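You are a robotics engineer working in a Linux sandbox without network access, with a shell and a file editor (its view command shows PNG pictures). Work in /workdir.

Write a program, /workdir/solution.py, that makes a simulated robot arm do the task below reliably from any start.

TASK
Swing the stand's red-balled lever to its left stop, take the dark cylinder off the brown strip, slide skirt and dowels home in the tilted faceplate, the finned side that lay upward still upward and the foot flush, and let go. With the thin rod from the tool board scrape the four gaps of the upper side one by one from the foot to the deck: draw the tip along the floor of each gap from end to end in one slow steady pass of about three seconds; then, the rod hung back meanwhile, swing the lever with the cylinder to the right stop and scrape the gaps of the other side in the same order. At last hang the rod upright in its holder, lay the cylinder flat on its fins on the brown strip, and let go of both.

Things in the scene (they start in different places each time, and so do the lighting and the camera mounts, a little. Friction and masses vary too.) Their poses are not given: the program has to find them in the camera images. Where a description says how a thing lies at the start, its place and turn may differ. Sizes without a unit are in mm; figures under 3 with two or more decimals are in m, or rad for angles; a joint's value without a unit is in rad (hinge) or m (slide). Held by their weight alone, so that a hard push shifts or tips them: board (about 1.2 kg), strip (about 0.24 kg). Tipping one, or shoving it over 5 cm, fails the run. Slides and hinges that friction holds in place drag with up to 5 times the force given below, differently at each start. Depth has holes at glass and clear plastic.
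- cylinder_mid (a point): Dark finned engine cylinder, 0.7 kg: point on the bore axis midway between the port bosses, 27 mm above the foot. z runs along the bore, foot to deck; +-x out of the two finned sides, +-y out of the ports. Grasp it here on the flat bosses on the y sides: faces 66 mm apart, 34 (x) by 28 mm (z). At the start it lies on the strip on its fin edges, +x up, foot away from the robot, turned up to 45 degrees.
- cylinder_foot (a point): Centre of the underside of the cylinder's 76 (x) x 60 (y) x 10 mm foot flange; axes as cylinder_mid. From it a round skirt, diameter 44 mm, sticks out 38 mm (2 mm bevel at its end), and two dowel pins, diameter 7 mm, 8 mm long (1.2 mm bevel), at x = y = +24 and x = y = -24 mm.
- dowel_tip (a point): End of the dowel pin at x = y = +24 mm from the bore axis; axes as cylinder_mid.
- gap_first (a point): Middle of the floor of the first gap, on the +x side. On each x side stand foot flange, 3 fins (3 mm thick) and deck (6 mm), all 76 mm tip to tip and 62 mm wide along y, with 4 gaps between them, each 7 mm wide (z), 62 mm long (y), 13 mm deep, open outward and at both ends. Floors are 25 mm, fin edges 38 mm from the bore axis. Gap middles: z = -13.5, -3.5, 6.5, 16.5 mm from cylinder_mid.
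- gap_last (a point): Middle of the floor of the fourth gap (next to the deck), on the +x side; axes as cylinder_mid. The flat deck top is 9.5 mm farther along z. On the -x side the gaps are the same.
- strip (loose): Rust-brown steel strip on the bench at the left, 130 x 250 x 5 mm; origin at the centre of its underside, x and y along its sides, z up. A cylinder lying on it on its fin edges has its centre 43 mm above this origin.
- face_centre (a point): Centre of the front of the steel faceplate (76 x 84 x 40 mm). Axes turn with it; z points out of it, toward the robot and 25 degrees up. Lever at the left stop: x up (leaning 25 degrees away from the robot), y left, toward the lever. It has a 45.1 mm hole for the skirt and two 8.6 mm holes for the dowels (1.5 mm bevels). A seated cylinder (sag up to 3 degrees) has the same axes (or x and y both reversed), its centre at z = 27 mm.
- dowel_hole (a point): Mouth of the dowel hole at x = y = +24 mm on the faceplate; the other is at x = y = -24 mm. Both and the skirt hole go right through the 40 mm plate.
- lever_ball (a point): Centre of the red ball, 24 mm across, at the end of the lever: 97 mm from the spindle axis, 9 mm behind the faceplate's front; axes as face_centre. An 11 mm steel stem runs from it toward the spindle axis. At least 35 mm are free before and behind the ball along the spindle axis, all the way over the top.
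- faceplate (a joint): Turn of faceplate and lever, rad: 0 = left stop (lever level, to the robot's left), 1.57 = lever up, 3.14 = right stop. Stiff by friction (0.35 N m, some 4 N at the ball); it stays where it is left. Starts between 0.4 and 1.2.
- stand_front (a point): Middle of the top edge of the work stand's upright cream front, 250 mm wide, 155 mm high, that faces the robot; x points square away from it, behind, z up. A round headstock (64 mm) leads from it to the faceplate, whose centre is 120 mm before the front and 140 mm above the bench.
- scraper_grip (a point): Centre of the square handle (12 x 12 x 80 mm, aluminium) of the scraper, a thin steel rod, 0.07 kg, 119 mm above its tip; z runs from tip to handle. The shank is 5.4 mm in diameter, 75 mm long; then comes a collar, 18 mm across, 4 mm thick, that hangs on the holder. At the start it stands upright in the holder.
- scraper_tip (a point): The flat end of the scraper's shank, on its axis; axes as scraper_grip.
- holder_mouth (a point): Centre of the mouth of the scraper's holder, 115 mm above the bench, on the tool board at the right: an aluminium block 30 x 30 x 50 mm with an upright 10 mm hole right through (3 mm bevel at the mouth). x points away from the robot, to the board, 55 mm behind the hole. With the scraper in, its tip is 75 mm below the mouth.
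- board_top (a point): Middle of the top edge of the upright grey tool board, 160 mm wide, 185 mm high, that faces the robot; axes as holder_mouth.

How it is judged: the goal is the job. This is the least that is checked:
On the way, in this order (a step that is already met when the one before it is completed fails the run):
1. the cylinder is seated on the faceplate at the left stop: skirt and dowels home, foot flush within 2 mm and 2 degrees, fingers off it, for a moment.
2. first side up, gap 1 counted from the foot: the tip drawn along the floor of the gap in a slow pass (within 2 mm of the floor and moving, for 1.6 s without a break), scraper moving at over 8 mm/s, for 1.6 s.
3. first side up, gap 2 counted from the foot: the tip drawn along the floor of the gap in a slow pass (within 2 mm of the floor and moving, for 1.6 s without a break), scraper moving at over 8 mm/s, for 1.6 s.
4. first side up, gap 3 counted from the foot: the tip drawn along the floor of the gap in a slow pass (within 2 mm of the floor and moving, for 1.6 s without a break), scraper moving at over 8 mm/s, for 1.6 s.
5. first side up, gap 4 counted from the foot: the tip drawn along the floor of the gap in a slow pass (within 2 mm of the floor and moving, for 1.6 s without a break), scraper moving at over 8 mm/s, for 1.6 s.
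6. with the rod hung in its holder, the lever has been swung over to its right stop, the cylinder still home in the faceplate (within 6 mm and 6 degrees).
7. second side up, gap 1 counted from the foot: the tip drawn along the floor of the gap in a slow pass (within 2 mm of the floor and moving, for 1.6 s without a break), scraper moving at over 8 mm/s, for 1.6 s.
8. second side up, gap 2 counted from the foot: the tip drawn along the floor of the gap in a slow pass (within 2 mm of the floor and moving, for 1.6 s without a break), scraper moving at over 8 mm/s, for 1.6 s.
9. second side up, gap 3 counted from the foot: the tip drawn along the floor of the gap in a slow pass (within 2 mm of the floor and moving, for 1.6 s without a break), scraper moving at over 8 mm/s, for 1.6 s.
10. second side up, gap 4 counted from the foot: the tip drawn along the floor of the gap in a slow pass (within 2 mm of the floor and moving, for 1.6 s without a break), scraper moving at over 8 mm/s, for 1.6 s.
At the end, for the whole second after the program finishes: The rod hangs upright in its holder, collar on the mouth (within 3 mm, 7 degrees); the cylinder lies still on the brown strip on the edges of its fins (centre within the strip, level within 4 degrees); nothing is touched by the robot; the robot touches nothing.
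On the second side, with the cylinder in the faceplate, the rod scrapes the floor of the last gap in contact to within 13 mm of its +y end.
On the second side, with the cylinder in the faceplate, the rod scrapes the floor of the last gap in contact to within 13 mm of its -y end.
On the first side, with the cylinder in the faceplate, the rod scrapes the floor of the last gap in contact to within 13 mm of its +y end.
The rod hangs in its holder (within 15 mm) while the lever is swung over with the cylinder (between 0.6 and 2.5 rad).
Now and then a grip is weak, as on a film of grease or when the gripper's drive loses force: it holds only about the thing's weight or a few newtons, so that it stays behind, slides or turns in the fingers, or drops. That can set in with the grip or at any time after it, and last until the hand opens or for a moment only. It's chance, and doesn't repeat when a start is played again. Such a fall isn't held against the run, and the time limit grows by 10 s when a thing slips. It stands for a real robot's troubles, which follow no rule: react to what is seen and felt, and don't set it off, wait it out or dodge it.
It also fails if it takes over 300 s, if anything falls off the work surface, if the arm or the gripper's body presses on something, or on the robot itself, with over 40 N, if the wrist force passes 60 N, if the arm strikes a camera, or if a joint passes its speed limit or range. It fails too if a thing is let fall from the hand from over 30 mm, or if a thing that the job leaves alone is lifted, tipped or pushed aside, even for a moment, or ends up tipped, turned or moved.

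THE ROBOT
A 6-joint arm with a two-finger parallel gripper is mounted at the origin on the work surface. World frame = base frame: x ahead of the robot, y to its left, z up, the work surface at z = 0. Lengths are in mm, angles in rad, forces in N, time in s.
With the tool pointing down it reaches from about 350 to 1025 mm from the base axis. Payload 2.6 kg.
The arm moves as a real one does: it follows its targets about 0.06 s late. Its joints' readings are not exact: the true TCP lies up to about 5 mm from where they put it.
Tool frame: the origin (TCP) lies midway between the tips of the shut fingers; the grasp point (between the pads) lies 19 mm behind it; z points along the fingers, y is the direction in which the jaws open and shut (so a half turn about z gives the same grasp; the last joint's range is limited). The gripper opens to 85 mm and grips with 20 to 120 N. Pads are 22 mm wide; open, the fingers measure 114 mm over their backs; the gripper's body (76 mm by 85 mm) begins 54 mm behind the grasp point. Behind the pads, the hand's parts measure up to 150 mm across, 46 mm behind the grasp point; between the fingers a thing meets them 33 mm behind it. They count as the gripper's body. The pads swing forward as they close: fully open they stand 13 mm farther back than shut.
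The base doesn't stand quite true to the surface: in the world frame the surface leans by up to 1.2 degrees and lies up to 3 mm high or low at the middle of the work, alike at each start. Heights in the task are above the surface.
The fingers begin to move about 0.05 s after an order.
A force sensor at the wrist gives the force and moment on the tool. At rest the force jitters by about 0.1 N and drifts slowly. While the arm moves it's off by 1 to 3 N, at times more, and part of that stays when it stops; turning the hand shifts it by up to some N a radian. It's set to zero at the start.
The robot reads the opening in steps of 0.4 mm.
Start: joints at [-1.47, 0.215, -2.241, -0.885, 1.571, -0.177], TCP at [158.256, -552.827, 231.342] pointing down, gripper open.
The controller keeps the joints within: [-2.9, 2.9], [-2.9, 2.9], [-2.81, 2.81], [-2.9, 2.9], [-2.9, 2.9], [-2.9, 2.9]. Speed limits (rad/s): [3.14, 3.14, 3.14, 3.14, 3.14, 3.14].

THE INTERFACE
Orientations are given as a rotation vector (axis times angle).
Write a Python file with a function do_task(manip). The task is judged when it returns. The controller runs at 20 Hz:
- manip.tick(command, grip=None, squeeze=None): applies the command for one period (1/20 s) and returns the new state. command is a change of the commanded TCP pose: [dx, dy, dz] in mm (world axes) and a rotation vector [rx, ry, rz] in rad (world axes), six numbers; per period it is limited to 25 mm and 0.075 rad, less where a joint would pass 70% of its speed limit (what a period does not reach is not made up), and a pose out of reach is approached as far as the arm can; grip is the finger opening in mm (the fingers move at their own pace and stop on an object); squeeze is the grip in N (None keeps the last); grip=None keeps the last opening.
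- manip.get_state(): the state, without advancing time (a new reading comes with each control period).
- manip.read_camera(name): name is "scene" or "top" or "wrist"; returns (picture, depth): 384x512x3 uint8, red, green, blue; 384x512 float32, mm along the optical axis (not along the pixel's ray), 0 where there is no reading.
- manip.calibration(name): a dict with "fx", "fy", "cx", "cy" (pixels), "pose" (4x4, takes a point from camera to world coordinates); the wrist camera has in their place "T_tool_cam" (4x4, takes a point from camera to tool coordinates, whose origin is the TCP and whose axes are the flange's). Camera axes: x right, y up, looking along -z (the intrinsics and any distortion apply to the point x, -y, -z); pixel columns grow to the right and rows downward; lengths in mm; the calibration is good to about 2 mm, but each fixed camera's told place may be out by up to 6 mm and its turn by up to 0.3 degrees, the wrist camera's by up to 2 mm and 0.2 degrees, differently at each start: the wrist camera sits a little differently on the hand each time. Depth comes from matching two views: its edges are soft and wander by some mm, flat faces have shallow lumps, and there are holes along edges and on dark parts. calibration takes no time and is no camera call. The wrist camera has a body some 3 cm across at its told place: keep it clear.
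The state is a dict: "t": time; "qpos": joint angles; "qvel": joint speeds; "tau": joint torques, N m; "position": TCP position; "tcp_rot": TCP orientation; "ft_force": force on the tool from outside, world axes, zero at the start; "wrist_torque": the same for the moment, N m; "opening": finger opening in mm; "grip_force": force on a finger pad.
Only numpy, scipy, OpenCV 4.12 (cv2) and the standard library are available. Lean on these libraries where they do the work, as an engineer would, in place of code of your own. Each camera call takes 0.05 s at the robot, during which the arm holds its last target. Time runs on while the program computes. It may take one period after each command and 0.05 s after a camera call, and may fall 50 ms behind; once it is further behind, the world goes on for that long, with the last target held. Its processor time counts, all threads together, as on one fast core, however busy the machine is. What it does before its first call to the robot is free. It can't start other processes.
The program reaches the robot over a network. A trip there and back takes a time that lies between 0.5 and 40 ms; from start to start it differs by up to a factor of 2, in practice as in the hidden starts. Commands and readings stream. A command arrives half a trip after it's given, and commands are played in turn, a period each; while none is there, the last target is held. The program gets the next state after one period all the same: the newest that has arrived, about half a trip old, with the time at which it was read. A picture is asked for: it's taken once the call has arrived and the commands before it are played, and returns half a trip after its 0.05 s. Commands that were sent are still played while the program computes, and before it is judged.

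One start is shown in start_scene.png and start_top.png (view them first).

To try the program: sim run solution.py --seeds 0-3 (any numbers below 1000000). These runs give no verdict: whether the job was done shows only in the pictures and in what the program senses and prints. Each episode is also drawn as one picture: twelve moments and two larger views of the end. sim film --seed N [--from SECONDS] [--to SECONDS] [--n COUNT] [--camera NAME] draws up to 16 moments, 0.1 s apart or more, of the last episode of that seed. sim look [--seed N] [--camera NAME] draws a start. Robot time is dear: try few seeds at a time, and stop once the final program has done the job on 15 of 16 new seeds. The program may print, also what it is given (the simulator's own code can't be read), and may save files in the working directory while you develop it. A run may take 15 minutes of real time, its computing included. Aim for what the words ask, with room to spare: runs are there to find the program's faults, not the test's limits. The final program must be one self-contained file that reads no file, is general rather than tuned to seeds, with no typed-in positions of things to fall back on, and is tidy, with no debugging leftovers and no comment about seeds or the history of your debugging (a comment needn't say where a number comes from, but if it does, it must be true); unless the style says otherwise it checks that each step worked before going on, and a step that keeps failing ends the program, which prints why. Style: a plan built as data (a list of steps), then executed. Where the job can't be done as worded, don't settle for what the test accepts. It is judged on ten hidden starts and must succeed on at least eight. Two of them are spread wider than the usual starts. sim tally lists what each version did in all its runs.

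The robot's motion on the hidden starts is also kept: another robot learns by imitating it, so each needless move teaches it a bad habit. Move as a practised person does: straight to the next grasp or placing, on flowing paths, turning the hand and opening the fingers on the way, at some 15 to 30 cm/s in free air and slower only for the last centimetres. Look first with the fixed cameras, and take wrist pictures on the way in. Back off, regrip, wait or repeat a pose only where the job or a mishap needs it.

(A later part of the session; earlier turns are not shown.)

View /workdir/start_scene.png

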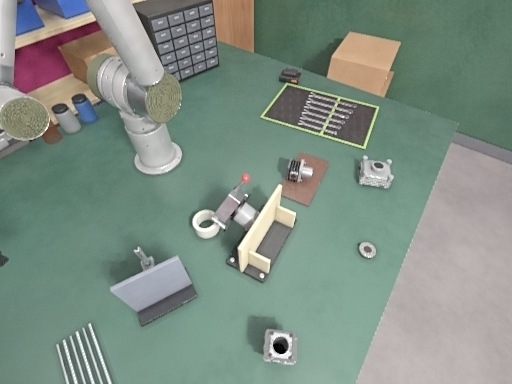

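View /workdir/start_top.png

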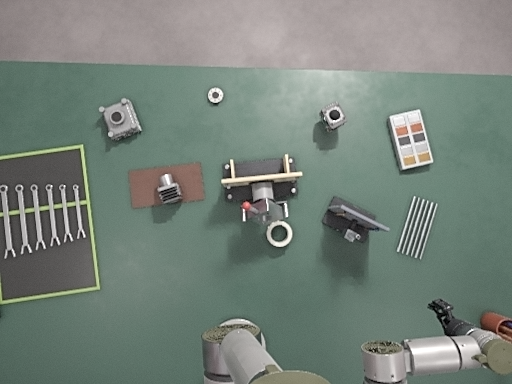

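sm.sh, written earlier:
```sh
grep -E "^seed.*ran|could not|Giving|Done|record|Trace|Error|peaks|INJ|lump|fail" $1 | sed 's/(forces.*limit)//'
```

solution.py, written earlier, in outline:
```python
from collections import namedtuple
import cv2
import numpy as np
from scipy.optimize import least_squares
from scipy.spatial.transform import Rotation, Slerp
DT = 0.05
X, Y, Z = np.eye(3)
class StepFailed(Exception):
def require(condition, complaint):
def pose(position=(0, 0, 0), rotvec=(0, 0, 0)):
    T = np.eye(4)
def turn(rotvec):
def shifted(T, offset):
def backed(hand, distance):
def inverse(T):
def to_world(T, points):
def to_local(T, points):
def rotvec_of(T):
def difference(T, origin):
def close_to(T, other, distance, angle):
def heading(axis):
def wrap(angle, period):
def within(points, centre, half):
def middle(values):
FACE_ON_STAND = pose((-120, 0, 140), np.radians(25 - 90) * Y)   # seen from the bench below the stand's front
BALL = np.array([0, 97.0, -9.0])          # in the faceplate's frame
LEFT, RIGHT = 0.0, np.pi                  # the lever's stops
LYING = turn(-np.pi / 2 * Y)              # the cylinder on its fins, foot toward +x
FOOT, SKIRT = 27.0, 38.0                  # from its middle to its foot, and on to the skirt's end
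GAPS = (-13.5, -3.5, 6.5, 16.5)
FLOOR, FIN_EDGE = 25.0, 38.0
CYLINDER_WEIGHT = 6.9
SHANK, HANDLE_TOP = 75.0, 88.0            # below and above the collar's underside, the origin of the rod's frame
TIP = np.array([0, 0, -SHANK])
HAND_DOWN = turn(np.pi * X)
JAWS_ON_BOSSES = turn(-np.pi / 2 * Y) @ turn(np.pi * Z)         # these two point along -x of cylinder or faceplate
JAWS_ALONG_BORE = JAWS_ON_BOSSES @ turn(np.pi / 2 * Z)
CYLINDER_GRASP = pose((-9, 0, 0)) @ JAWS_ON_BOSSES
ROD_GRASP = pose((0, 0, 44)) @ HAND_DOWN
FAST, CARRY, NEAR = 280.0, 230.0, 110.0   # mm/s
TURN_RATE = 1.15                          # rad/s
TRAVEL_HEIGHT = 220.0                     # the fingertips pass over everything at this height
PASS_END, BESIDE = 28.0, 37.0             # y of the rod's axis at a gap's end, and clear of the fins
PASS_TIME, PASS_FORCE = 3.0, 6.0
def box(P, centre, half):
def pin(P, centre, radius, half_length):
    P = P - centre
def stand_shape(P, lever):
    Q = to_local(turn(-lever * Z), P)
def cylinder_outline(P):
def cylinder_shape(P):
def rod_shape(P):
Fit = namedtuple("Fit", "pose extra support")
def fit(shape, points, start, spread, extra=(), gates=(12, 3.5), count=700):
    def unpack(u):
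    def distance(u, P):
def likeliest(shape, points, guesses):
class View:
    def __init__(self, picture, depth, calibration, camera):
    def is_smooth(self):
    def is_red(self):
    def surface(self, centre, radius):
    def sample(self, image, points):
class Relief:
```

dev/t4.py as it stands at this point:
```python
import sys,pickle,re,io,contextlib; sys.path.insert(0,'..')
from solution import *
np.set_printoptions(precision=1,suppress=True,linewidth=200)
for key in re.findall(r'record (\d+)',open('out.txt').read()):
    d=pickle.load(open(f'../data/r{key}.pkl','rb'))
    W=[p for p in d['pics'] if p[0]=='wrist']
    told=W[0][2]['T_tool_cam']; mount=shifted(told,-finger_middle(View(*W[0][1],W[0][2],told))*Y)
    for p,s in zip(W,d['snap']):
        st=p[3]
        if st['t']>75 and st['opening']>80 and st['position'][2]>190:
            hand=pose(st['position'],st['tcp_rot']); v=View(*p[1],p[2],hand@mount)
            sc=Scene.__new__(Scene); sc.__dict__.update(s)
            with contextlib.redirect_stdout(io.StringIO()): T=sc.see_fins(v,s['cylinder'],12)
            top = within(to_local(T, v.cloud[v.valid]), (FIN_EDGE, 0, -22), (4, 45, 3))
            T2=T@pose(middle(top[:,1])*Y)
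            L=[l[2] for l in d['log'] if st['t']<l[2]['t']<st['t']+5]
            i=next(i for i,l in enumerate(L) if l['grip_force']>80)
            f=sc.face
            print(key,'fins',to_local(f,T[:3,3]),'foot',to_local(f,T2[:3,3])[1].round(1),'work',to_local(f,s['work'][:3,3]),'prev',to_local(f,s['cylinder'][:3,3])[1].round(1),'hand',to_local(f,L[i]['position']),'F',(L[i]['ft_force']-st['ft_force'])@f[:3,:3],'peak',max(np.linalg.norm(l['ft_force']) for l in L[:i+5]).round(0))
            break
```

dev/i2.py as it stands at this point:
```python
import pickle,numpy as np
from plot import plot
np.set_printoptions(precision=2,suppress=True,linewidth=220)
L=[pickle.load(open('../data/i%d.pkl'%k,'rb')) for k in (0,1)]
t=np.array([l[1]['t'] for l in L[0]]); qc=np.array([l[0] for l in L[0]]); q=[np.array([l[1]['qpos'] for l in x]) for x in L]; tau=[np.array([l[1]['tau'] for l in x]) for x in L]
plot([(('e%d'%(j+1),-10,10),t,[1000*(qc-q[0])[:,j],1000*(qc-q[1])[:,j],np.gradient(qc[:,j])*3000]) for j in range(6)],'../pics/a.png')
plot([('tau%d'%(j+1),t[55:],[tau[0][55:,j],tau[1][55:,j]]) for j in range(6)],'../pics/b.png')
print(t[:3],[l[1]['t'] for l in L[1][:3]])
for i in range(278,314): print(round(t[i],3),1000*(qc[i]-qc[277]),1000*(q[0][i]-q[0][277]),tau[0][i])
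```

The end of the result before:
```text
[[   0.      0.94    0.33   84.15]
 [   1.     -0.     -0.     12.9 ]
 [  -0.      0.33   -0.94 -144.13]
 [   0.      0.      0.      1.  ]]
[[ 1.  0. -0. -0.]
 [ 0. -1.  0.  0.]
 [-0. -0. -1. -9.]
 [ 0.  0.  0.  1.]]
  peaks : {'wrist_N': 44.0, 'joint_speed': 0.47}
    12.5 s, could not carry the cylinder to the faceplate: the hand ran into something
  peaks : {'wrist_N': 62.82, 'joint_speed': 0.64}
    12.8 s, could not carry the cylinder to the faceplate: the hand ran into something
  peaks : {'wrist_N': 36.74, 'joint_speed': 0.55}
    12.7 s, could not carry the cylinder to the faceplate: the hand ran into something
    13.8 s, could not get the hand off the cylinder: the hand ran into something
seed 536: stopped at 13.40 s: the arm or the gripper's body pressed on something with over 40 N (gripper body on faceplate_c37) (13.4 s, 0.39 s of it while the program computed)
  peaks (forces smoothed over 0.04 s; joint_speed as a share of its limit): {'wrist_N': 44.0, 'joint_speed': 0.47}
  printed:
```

```bash
cd /workdir/dev && cat out.txt; cat sm.sh; ls -t ../data | head -5
```

```text
seed 536: stopped at 13.40 s: the arm or the gripper's body pressed on something with over 40 N (gripper body on faceplate_c37) (13.4 s, 0.39 s of it while the program computed)
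  peaks (forces smoothed over 0.04 s; joint_speed as a share of its limit): {'wrist_N': 44.0, 'joint_speed': 0.47}
  printed:
    0.0 survey the bench
    0.0 approach the stand
    stand [-6.7   4.2   1.53] [33.67] 27775
    3.8 swing the lever to its left stop
    lever [-8.63 21.89 13.08  0.1 ]
    7.7 grasp the cylinder
    cyl [-0.   -3.96 -1.36] [ 1.51  0.   -0.  ] 4453
    11.6 carry the cylinder to the faceplate
    12.5 s, could not carry the cylinder to the faceplate: the hand ran into something
    12.5 get the hand off the cylinder
    cyl [2.44 3.13 2.91] [ 1.32  5.77 -0.26] 8209
seed 553: stopped at 12.82 s: the force at the wrist passed 60 N (12.82 s, 0.28 s of it while the program computed)
  peaks (forces smoothed over 0.04 s; joint_speed as a share of its limit): {'wrist_N': 62.82, 'joint_speed': 0.64}
  printed:
    0.0 survey the bench
    0.0 approach the stand
    stand [-2.98  1.9   0.76] [30.36] 27942
    3.7 swing the lever to its left stop
    lever [-7.04 22.   13.03  0.03]
    7.4 grasp the cylinder
    cyl [-0.24 -8.55  7.22] [ 3.34  0.   -0.  ] 7048
    11.9 carry the cylinder to the faceplate
    12.8 s, could not carry the cylinder to the faceplate: the hand ran into something
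    12.8 get the hand off the cylinder
seed 563: stopped at 13.87 s: the arm or the gripper's body pressed on something with over 40 N (gripper body on faceplate_c37) (13.87 s, 0.54 s of it while the program computed)
  peaks (forces smoothed over 0.04 s; joint_speed as a share of its limit): {'wrist_N': 36.74, 'joint_speed': 0.55}
  printed:
    0.0 survey the bench
    0.0 approach the stand
    stand [-6.86  3.93  0.14] [33.27] 27278
    3.9 swing the lever to its left stop
    lever [-7.22 19.07  8.69  0.07]
    7.7 grasp the cylinder
    cyl [ 0.49 -2.39  5.21] [ 1.92 -0.   -0.  ] 5155
    11.9 carry the cylinder to the faceplate
    12.7 s, could not carry the cylinder to the faceplate: the hand ran into something
    12.7 get the hand off the cylinder
    cyl [ 0.19  2.16 -3.42] [ 2.91 10.21  0.2 ] 8900
    13.8 s, could not get the hand off the cylinder: the hand ran into something
    13.8 get the hand off the cylinder
seed 536 drawn, picture: /workdir/pics/film_59_536.png
seed 553 drawn, picture: /workdir/pics/film_59_553.png
seed 563 drawn, picture: /workdir/pics/film_59_563.png
3 run
grep -E "^seed.*ran|could not|Giving|Done|record|Trace|Error|peaks|INJ|lump|fail" $1 | sed 's/(forces.*limit)//'
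look
r149.pkl
r54918.pkl
r68391.pkl
r17862.pkl
```

```bash
cd /workdir && sim film --seed 553 --from 8 --to 12.8 --n 12; sim film --seed 536 --from 10 --to 12.6 --n 8 --camera top; sim film --help
```

View /workdir/pics/film_59_536.png

```text
picture: /workdir/pics/part_0_553.png
picture: /workdir/pics/part_1_536.png
usage: sim film [-h] [--seed SEED] [--from START] [--to STOP] [--n N]
                [--camera CAMERA]

options:
  -h, --help       show this help message and exit
  --seed SEED
  --from START
  --to STOP
  --n N
  --camera CAMERA
```

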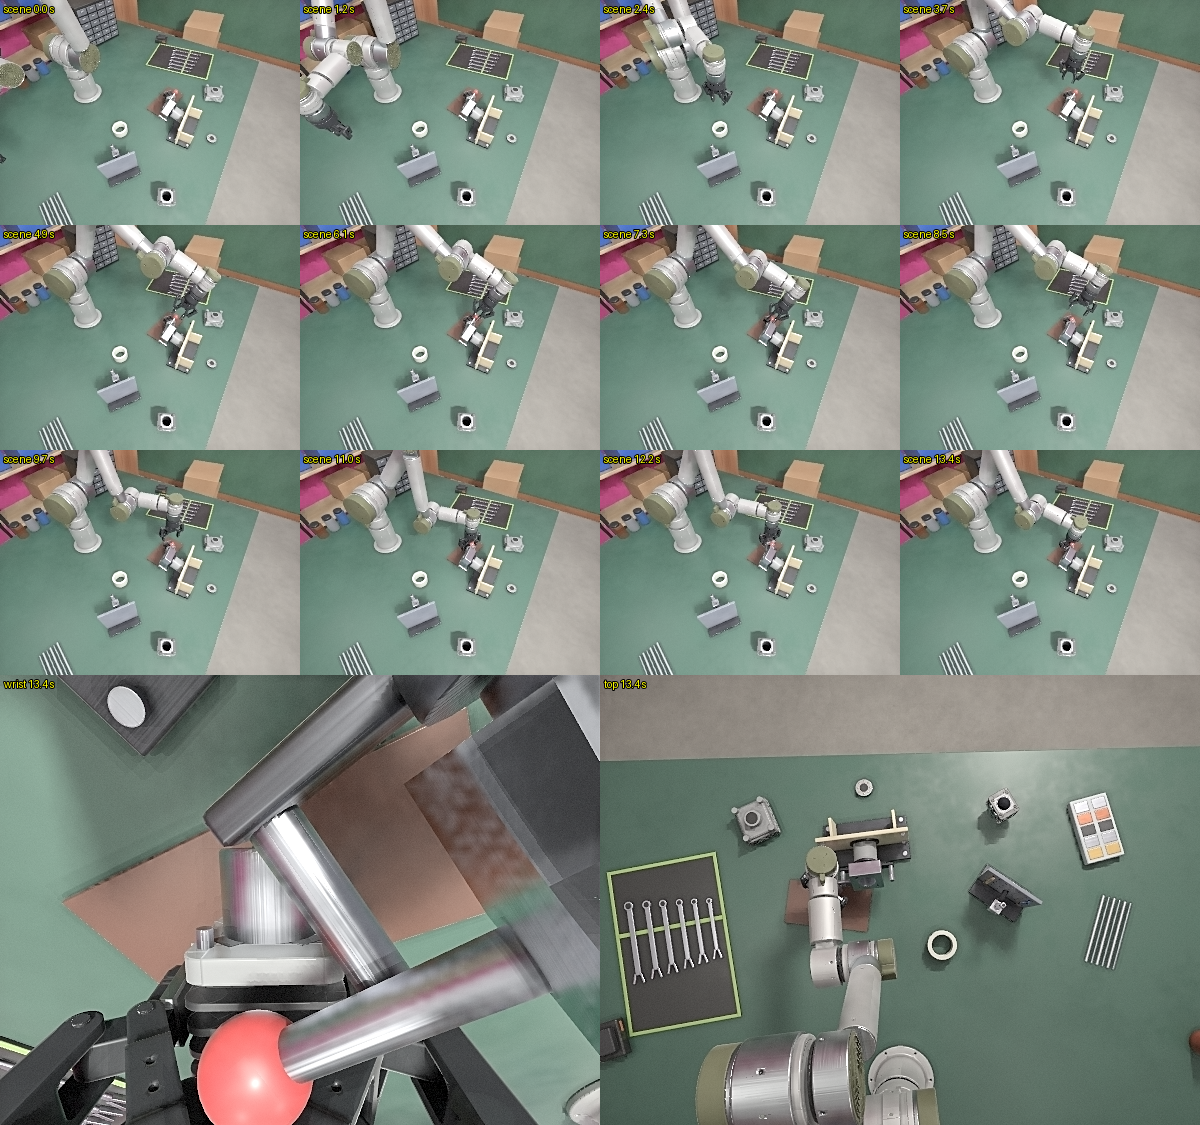

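View /workdir/pics/part_0_553.png

View /workdir/pics/part_1_536.png

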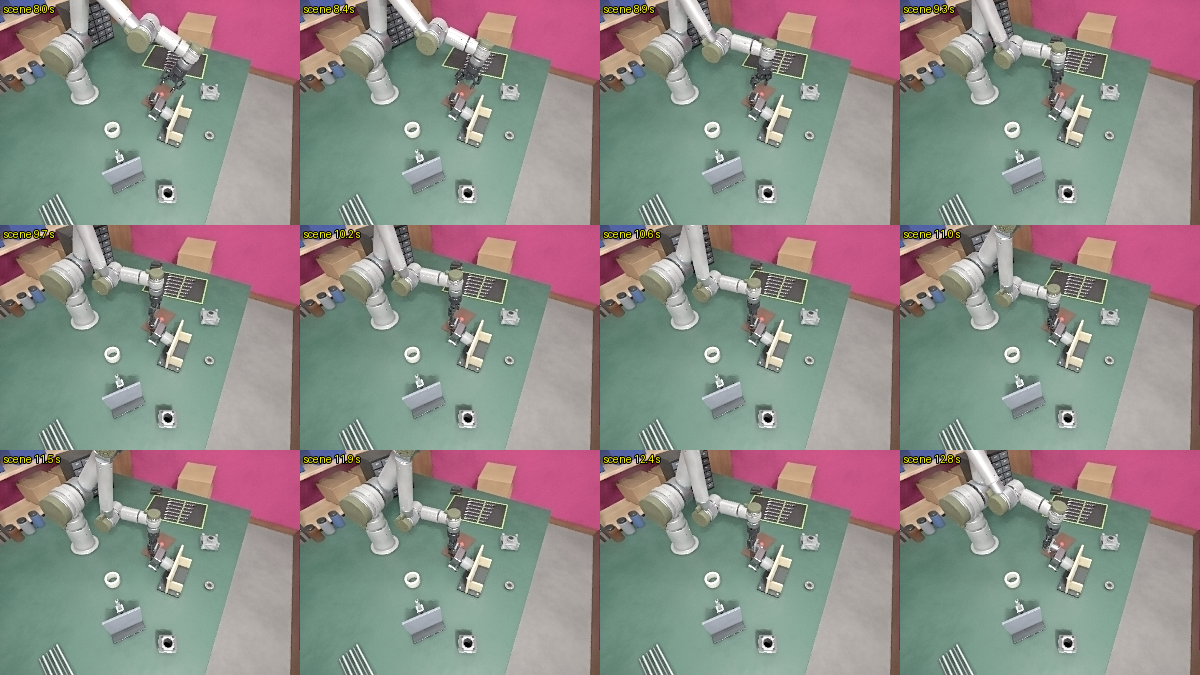

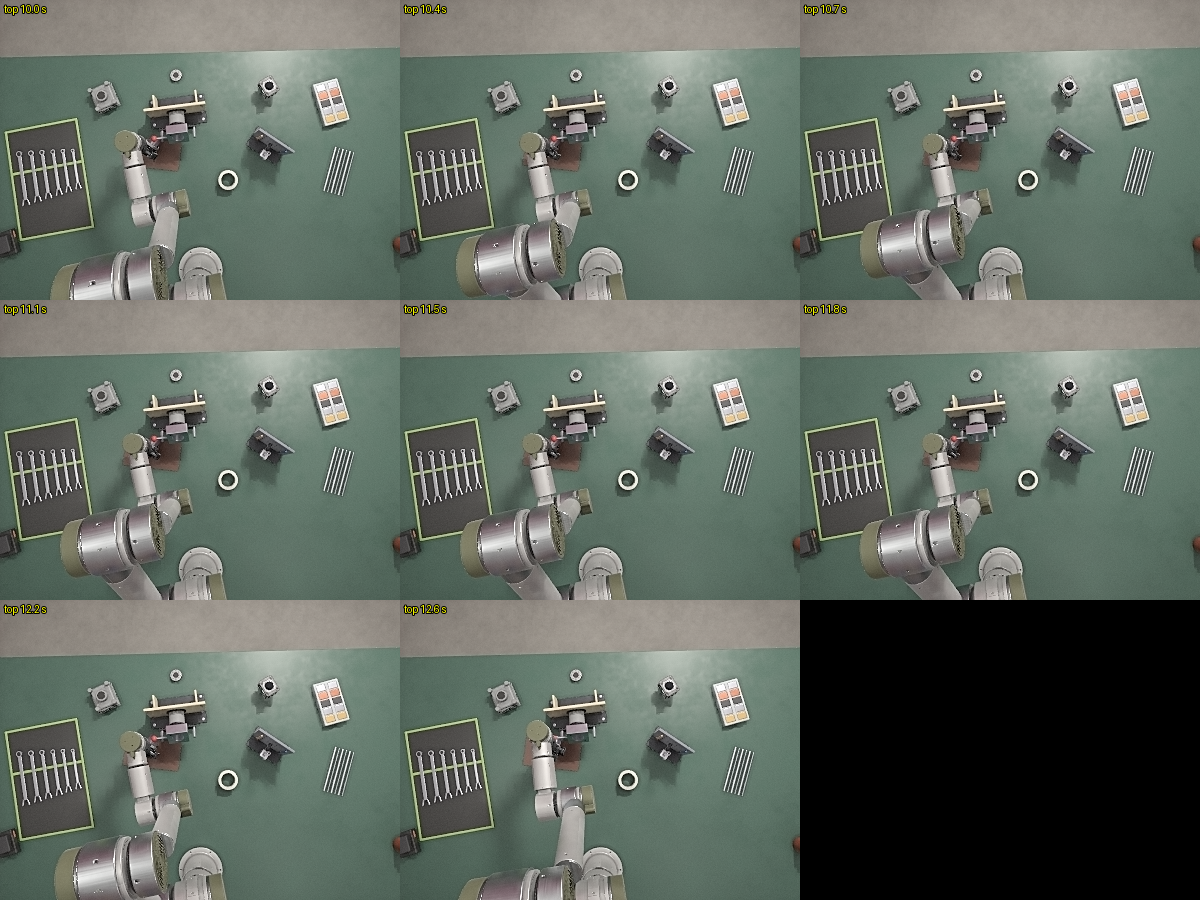

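```bash
cd /workdir/dev && cat > t7.py <<'E'
import sys,pickle,re,glob; sys.path.insert(0,'..')
from solution import *
import matplotlib; matplotlib.use('Agg'); import matplotlib.pyplot as plt
PP=[];BB=[];CC=[];CB=[]
for key in '149 34994 32029 92211 94655 13974'.split():
    d=pickle.load(open(f'../data/r{key}.pkl','rb'))
    W=[p for p in d['pics'] if p[0]=='wrist']
    told=W[0][2]['T_tool_cam']; mount=shifted(told,-finger_middle(View(*W[0][1],W[0][2],told))*Y)
    s=d['snap'][6]
    for i,p in enumerate(W):
        st=p[3]; hand=pose(st['position'],st['tcp_rot']); v=View(*p[1],p[2],hand@mount)
        m=v.is_smooth()&(v.depth>165)
        if i in(0,1,2,3):
            Q=to_local(s['face']@inverse(FACE_ON_STAND),v.cloud[m]); k=(Q[:,2]>4)&(abs(Q[:,1])<150)&(Q[:,0]>-150)&(Q[:,0]<120); PP.append(Q[k][::3]); CC.append(v.picture[m][k][::3])
        if i in (5,) or st['opening']<40:
            Q=to_local(s['holder'],v.cloud[m]); k=(Q[:,2]>-110)&(abs(Q[:,1])<100)&(Q[:,0]>-60)&(Q[:,0]<130); BB.append(Q[k][::3]);CB.append(v.picture[m][k][::3])
P=np.vstack(PP);C=np.vstack(CC)/255;B=np.vstack(BB);CB=np.vstack(CB)/255;F=to_local(FACE_ON_STAND,P)
fig,a=plt.subplots(2,3,figsize=(21,14))
o=P[:,2].argsort(); a[0,0].scatter(P[o,1],P[o,0],c=P[o,2],s=.3,cmap='turbo')
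k=(abs(F[:,0])<45)&(F[:,2]>-110); a[0,1].scatter(F[k,1],F[k,2],c=F[k,0],s=.3,cmap='turbo')
k=(abs(F[:,1])>46)&(F[:,2]>-90)&(abs(F[:,0])<45); a[0,2].scatter(F[k,1],F[k,0],c=F[k,2],s=.3,cmap='turbo')
a[1,0].scatter(P[:,0],P[:,2],c=C,s=.3)
o=B[:,2].argsort(); a[1,1].scatter(B[o,1],B[o,0],c=B[o,2],s=.3,cmap='turbo'); a[1,2].scatter(B[:,0],B[:,2],c=B[:,1],s=.3,cmap='turbo')
for x in a.flat: x.set_aspect(1); x.grid()
plt.tight_layout(); plt.savefig('../pics/a.png',dpi=85)
E
python3 t7.py
```

View /workdir/pics/a.png

```text
Traceback (most recent call last):
  File "/workdir/dev/t7.py", line 3, in <module>
    import matplotlib; matplotlib.use('Agg'); import matplotlib.pyplot as plt
    ^^^^^^^^^^^^^^^^^
ModuleNotFoundError: No module named 'matplotlib'
```

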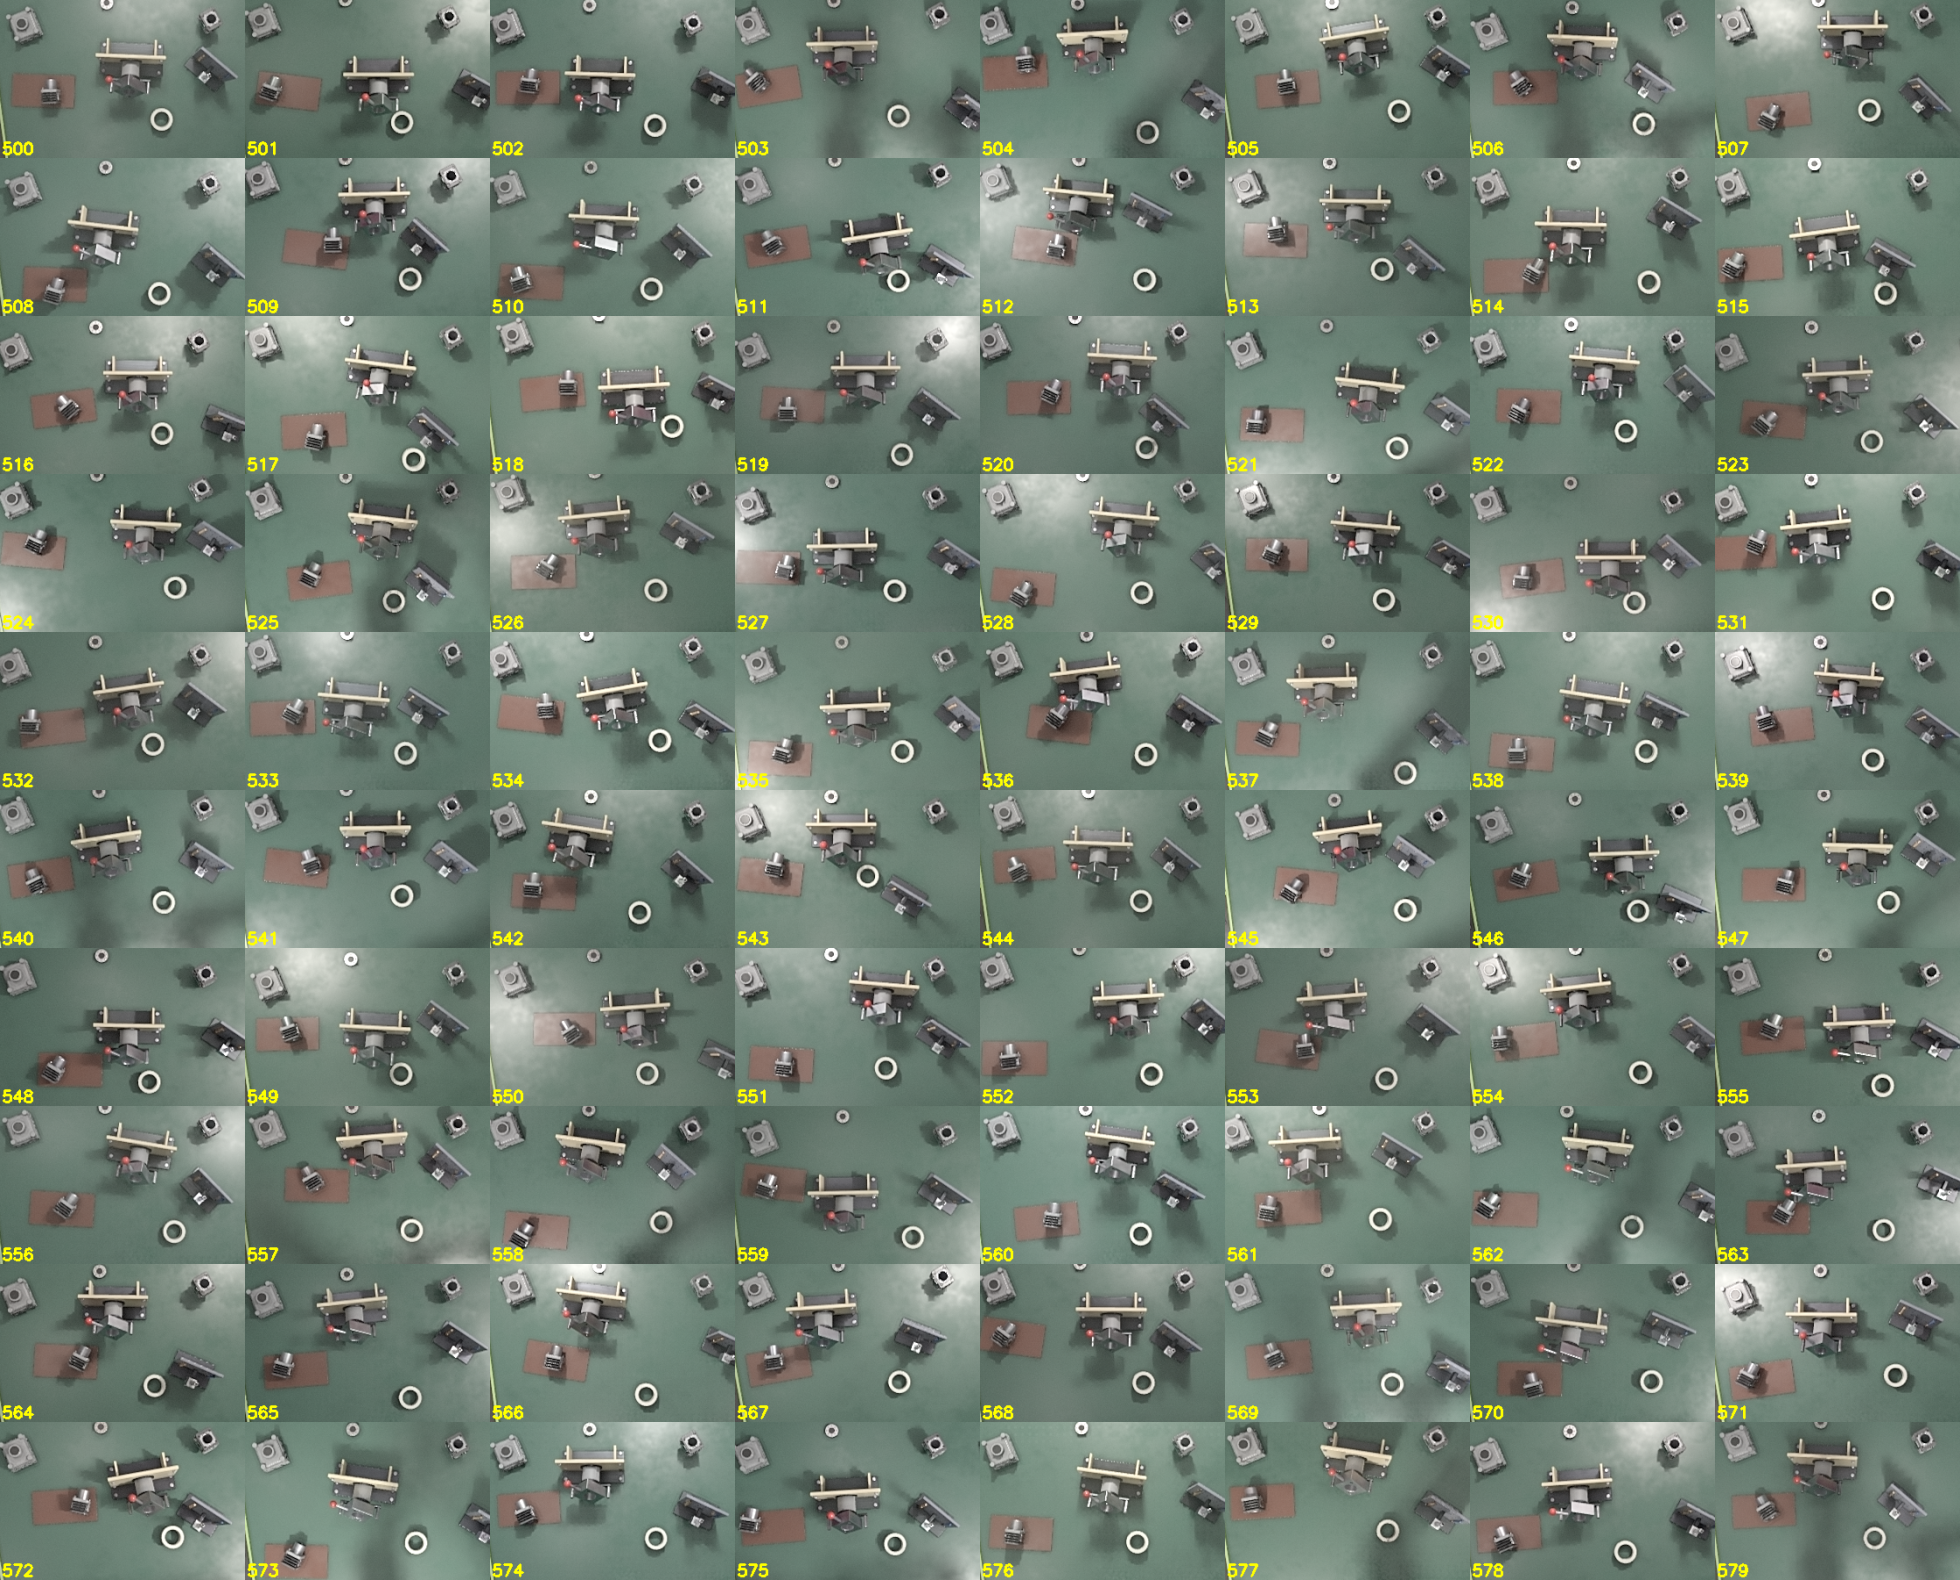

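```bash
cd /workdir/dev && python3 - <<'E'
s=open('t7.py').read()
s=s.replace("import matplotlib; matplotlib.use('Agg'); import matplotlib.pyplot as plt\n","")
s=s[:s.index('fig,a=')]+'''
def sc(x,y,c,cx,cy,t):
    im=np.full((640,640,3),255,np.uint8); k=2
    o=np.argsort(c); x,y,c=x[o],y[o],c[o]
    col=cv2.applyColorMap((255*(c-c.min())/np.ptp(c)).astype(np.uint8),cv2.COLORMAP_TURBO)[:,0]
    u=(320+k*(x-cx)).astype(int); v=(320-k*(y-cy)).astype(int); m=(u>=0)&(u<640)&(v>=0)&(v<640); im[v[m],u[m]]=col[m]
    for g in range(-400,400,20):
        a=int(320+k*(g-cx)); b=int(320-k*(g-cy))
        if 0<=a<640: im[::3,a]=100; (g%40==0) and cv2.putText(im,str(g),(a,635),0,.4,0)
        if 0<=b<640: im[b,::3]=100; cv2.putText(im,str(g),(0,b),0,.4,0)
    cv2.putText(im,t+' %.0f..%.0f'%(c.min(),c.max()),(40,15),0,.5,0); return im
k1=(abs(F[:,0])<45)&(F[:,2]>-110); k2=(abs(F[:,1])>46)&(F[:,2]>-90)&(abs(F[:,0])<45)
I=[sc(P[:,1],P[:,0],P[:,2],0,-20,'stand y,x'),sc(F[k1,1],F[k1,2],F[k1,0],0,-20,'face y,z'),sc(F[k2,1],F[k2,0],F[k2,2],0,0,'face y,x'),
sc(P[:,0],P[:,2],abs(P[:,1]),-20,100,'stand x,z'),sc(B[:,1],B[:,0],B[:,2],0,30,'holder y,x'),sc(B[:,0],B[:,2],B[:,1],30,0,'holder x,z')]
cv2.imwrite('../pics/a.png',np.vstack([np.hstack(I[:3]),np.hstack(I[3:])]))
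'''
open('t7.py','w').write(s)
E
python3 t7.py
```

View /workdir/pics/a.png

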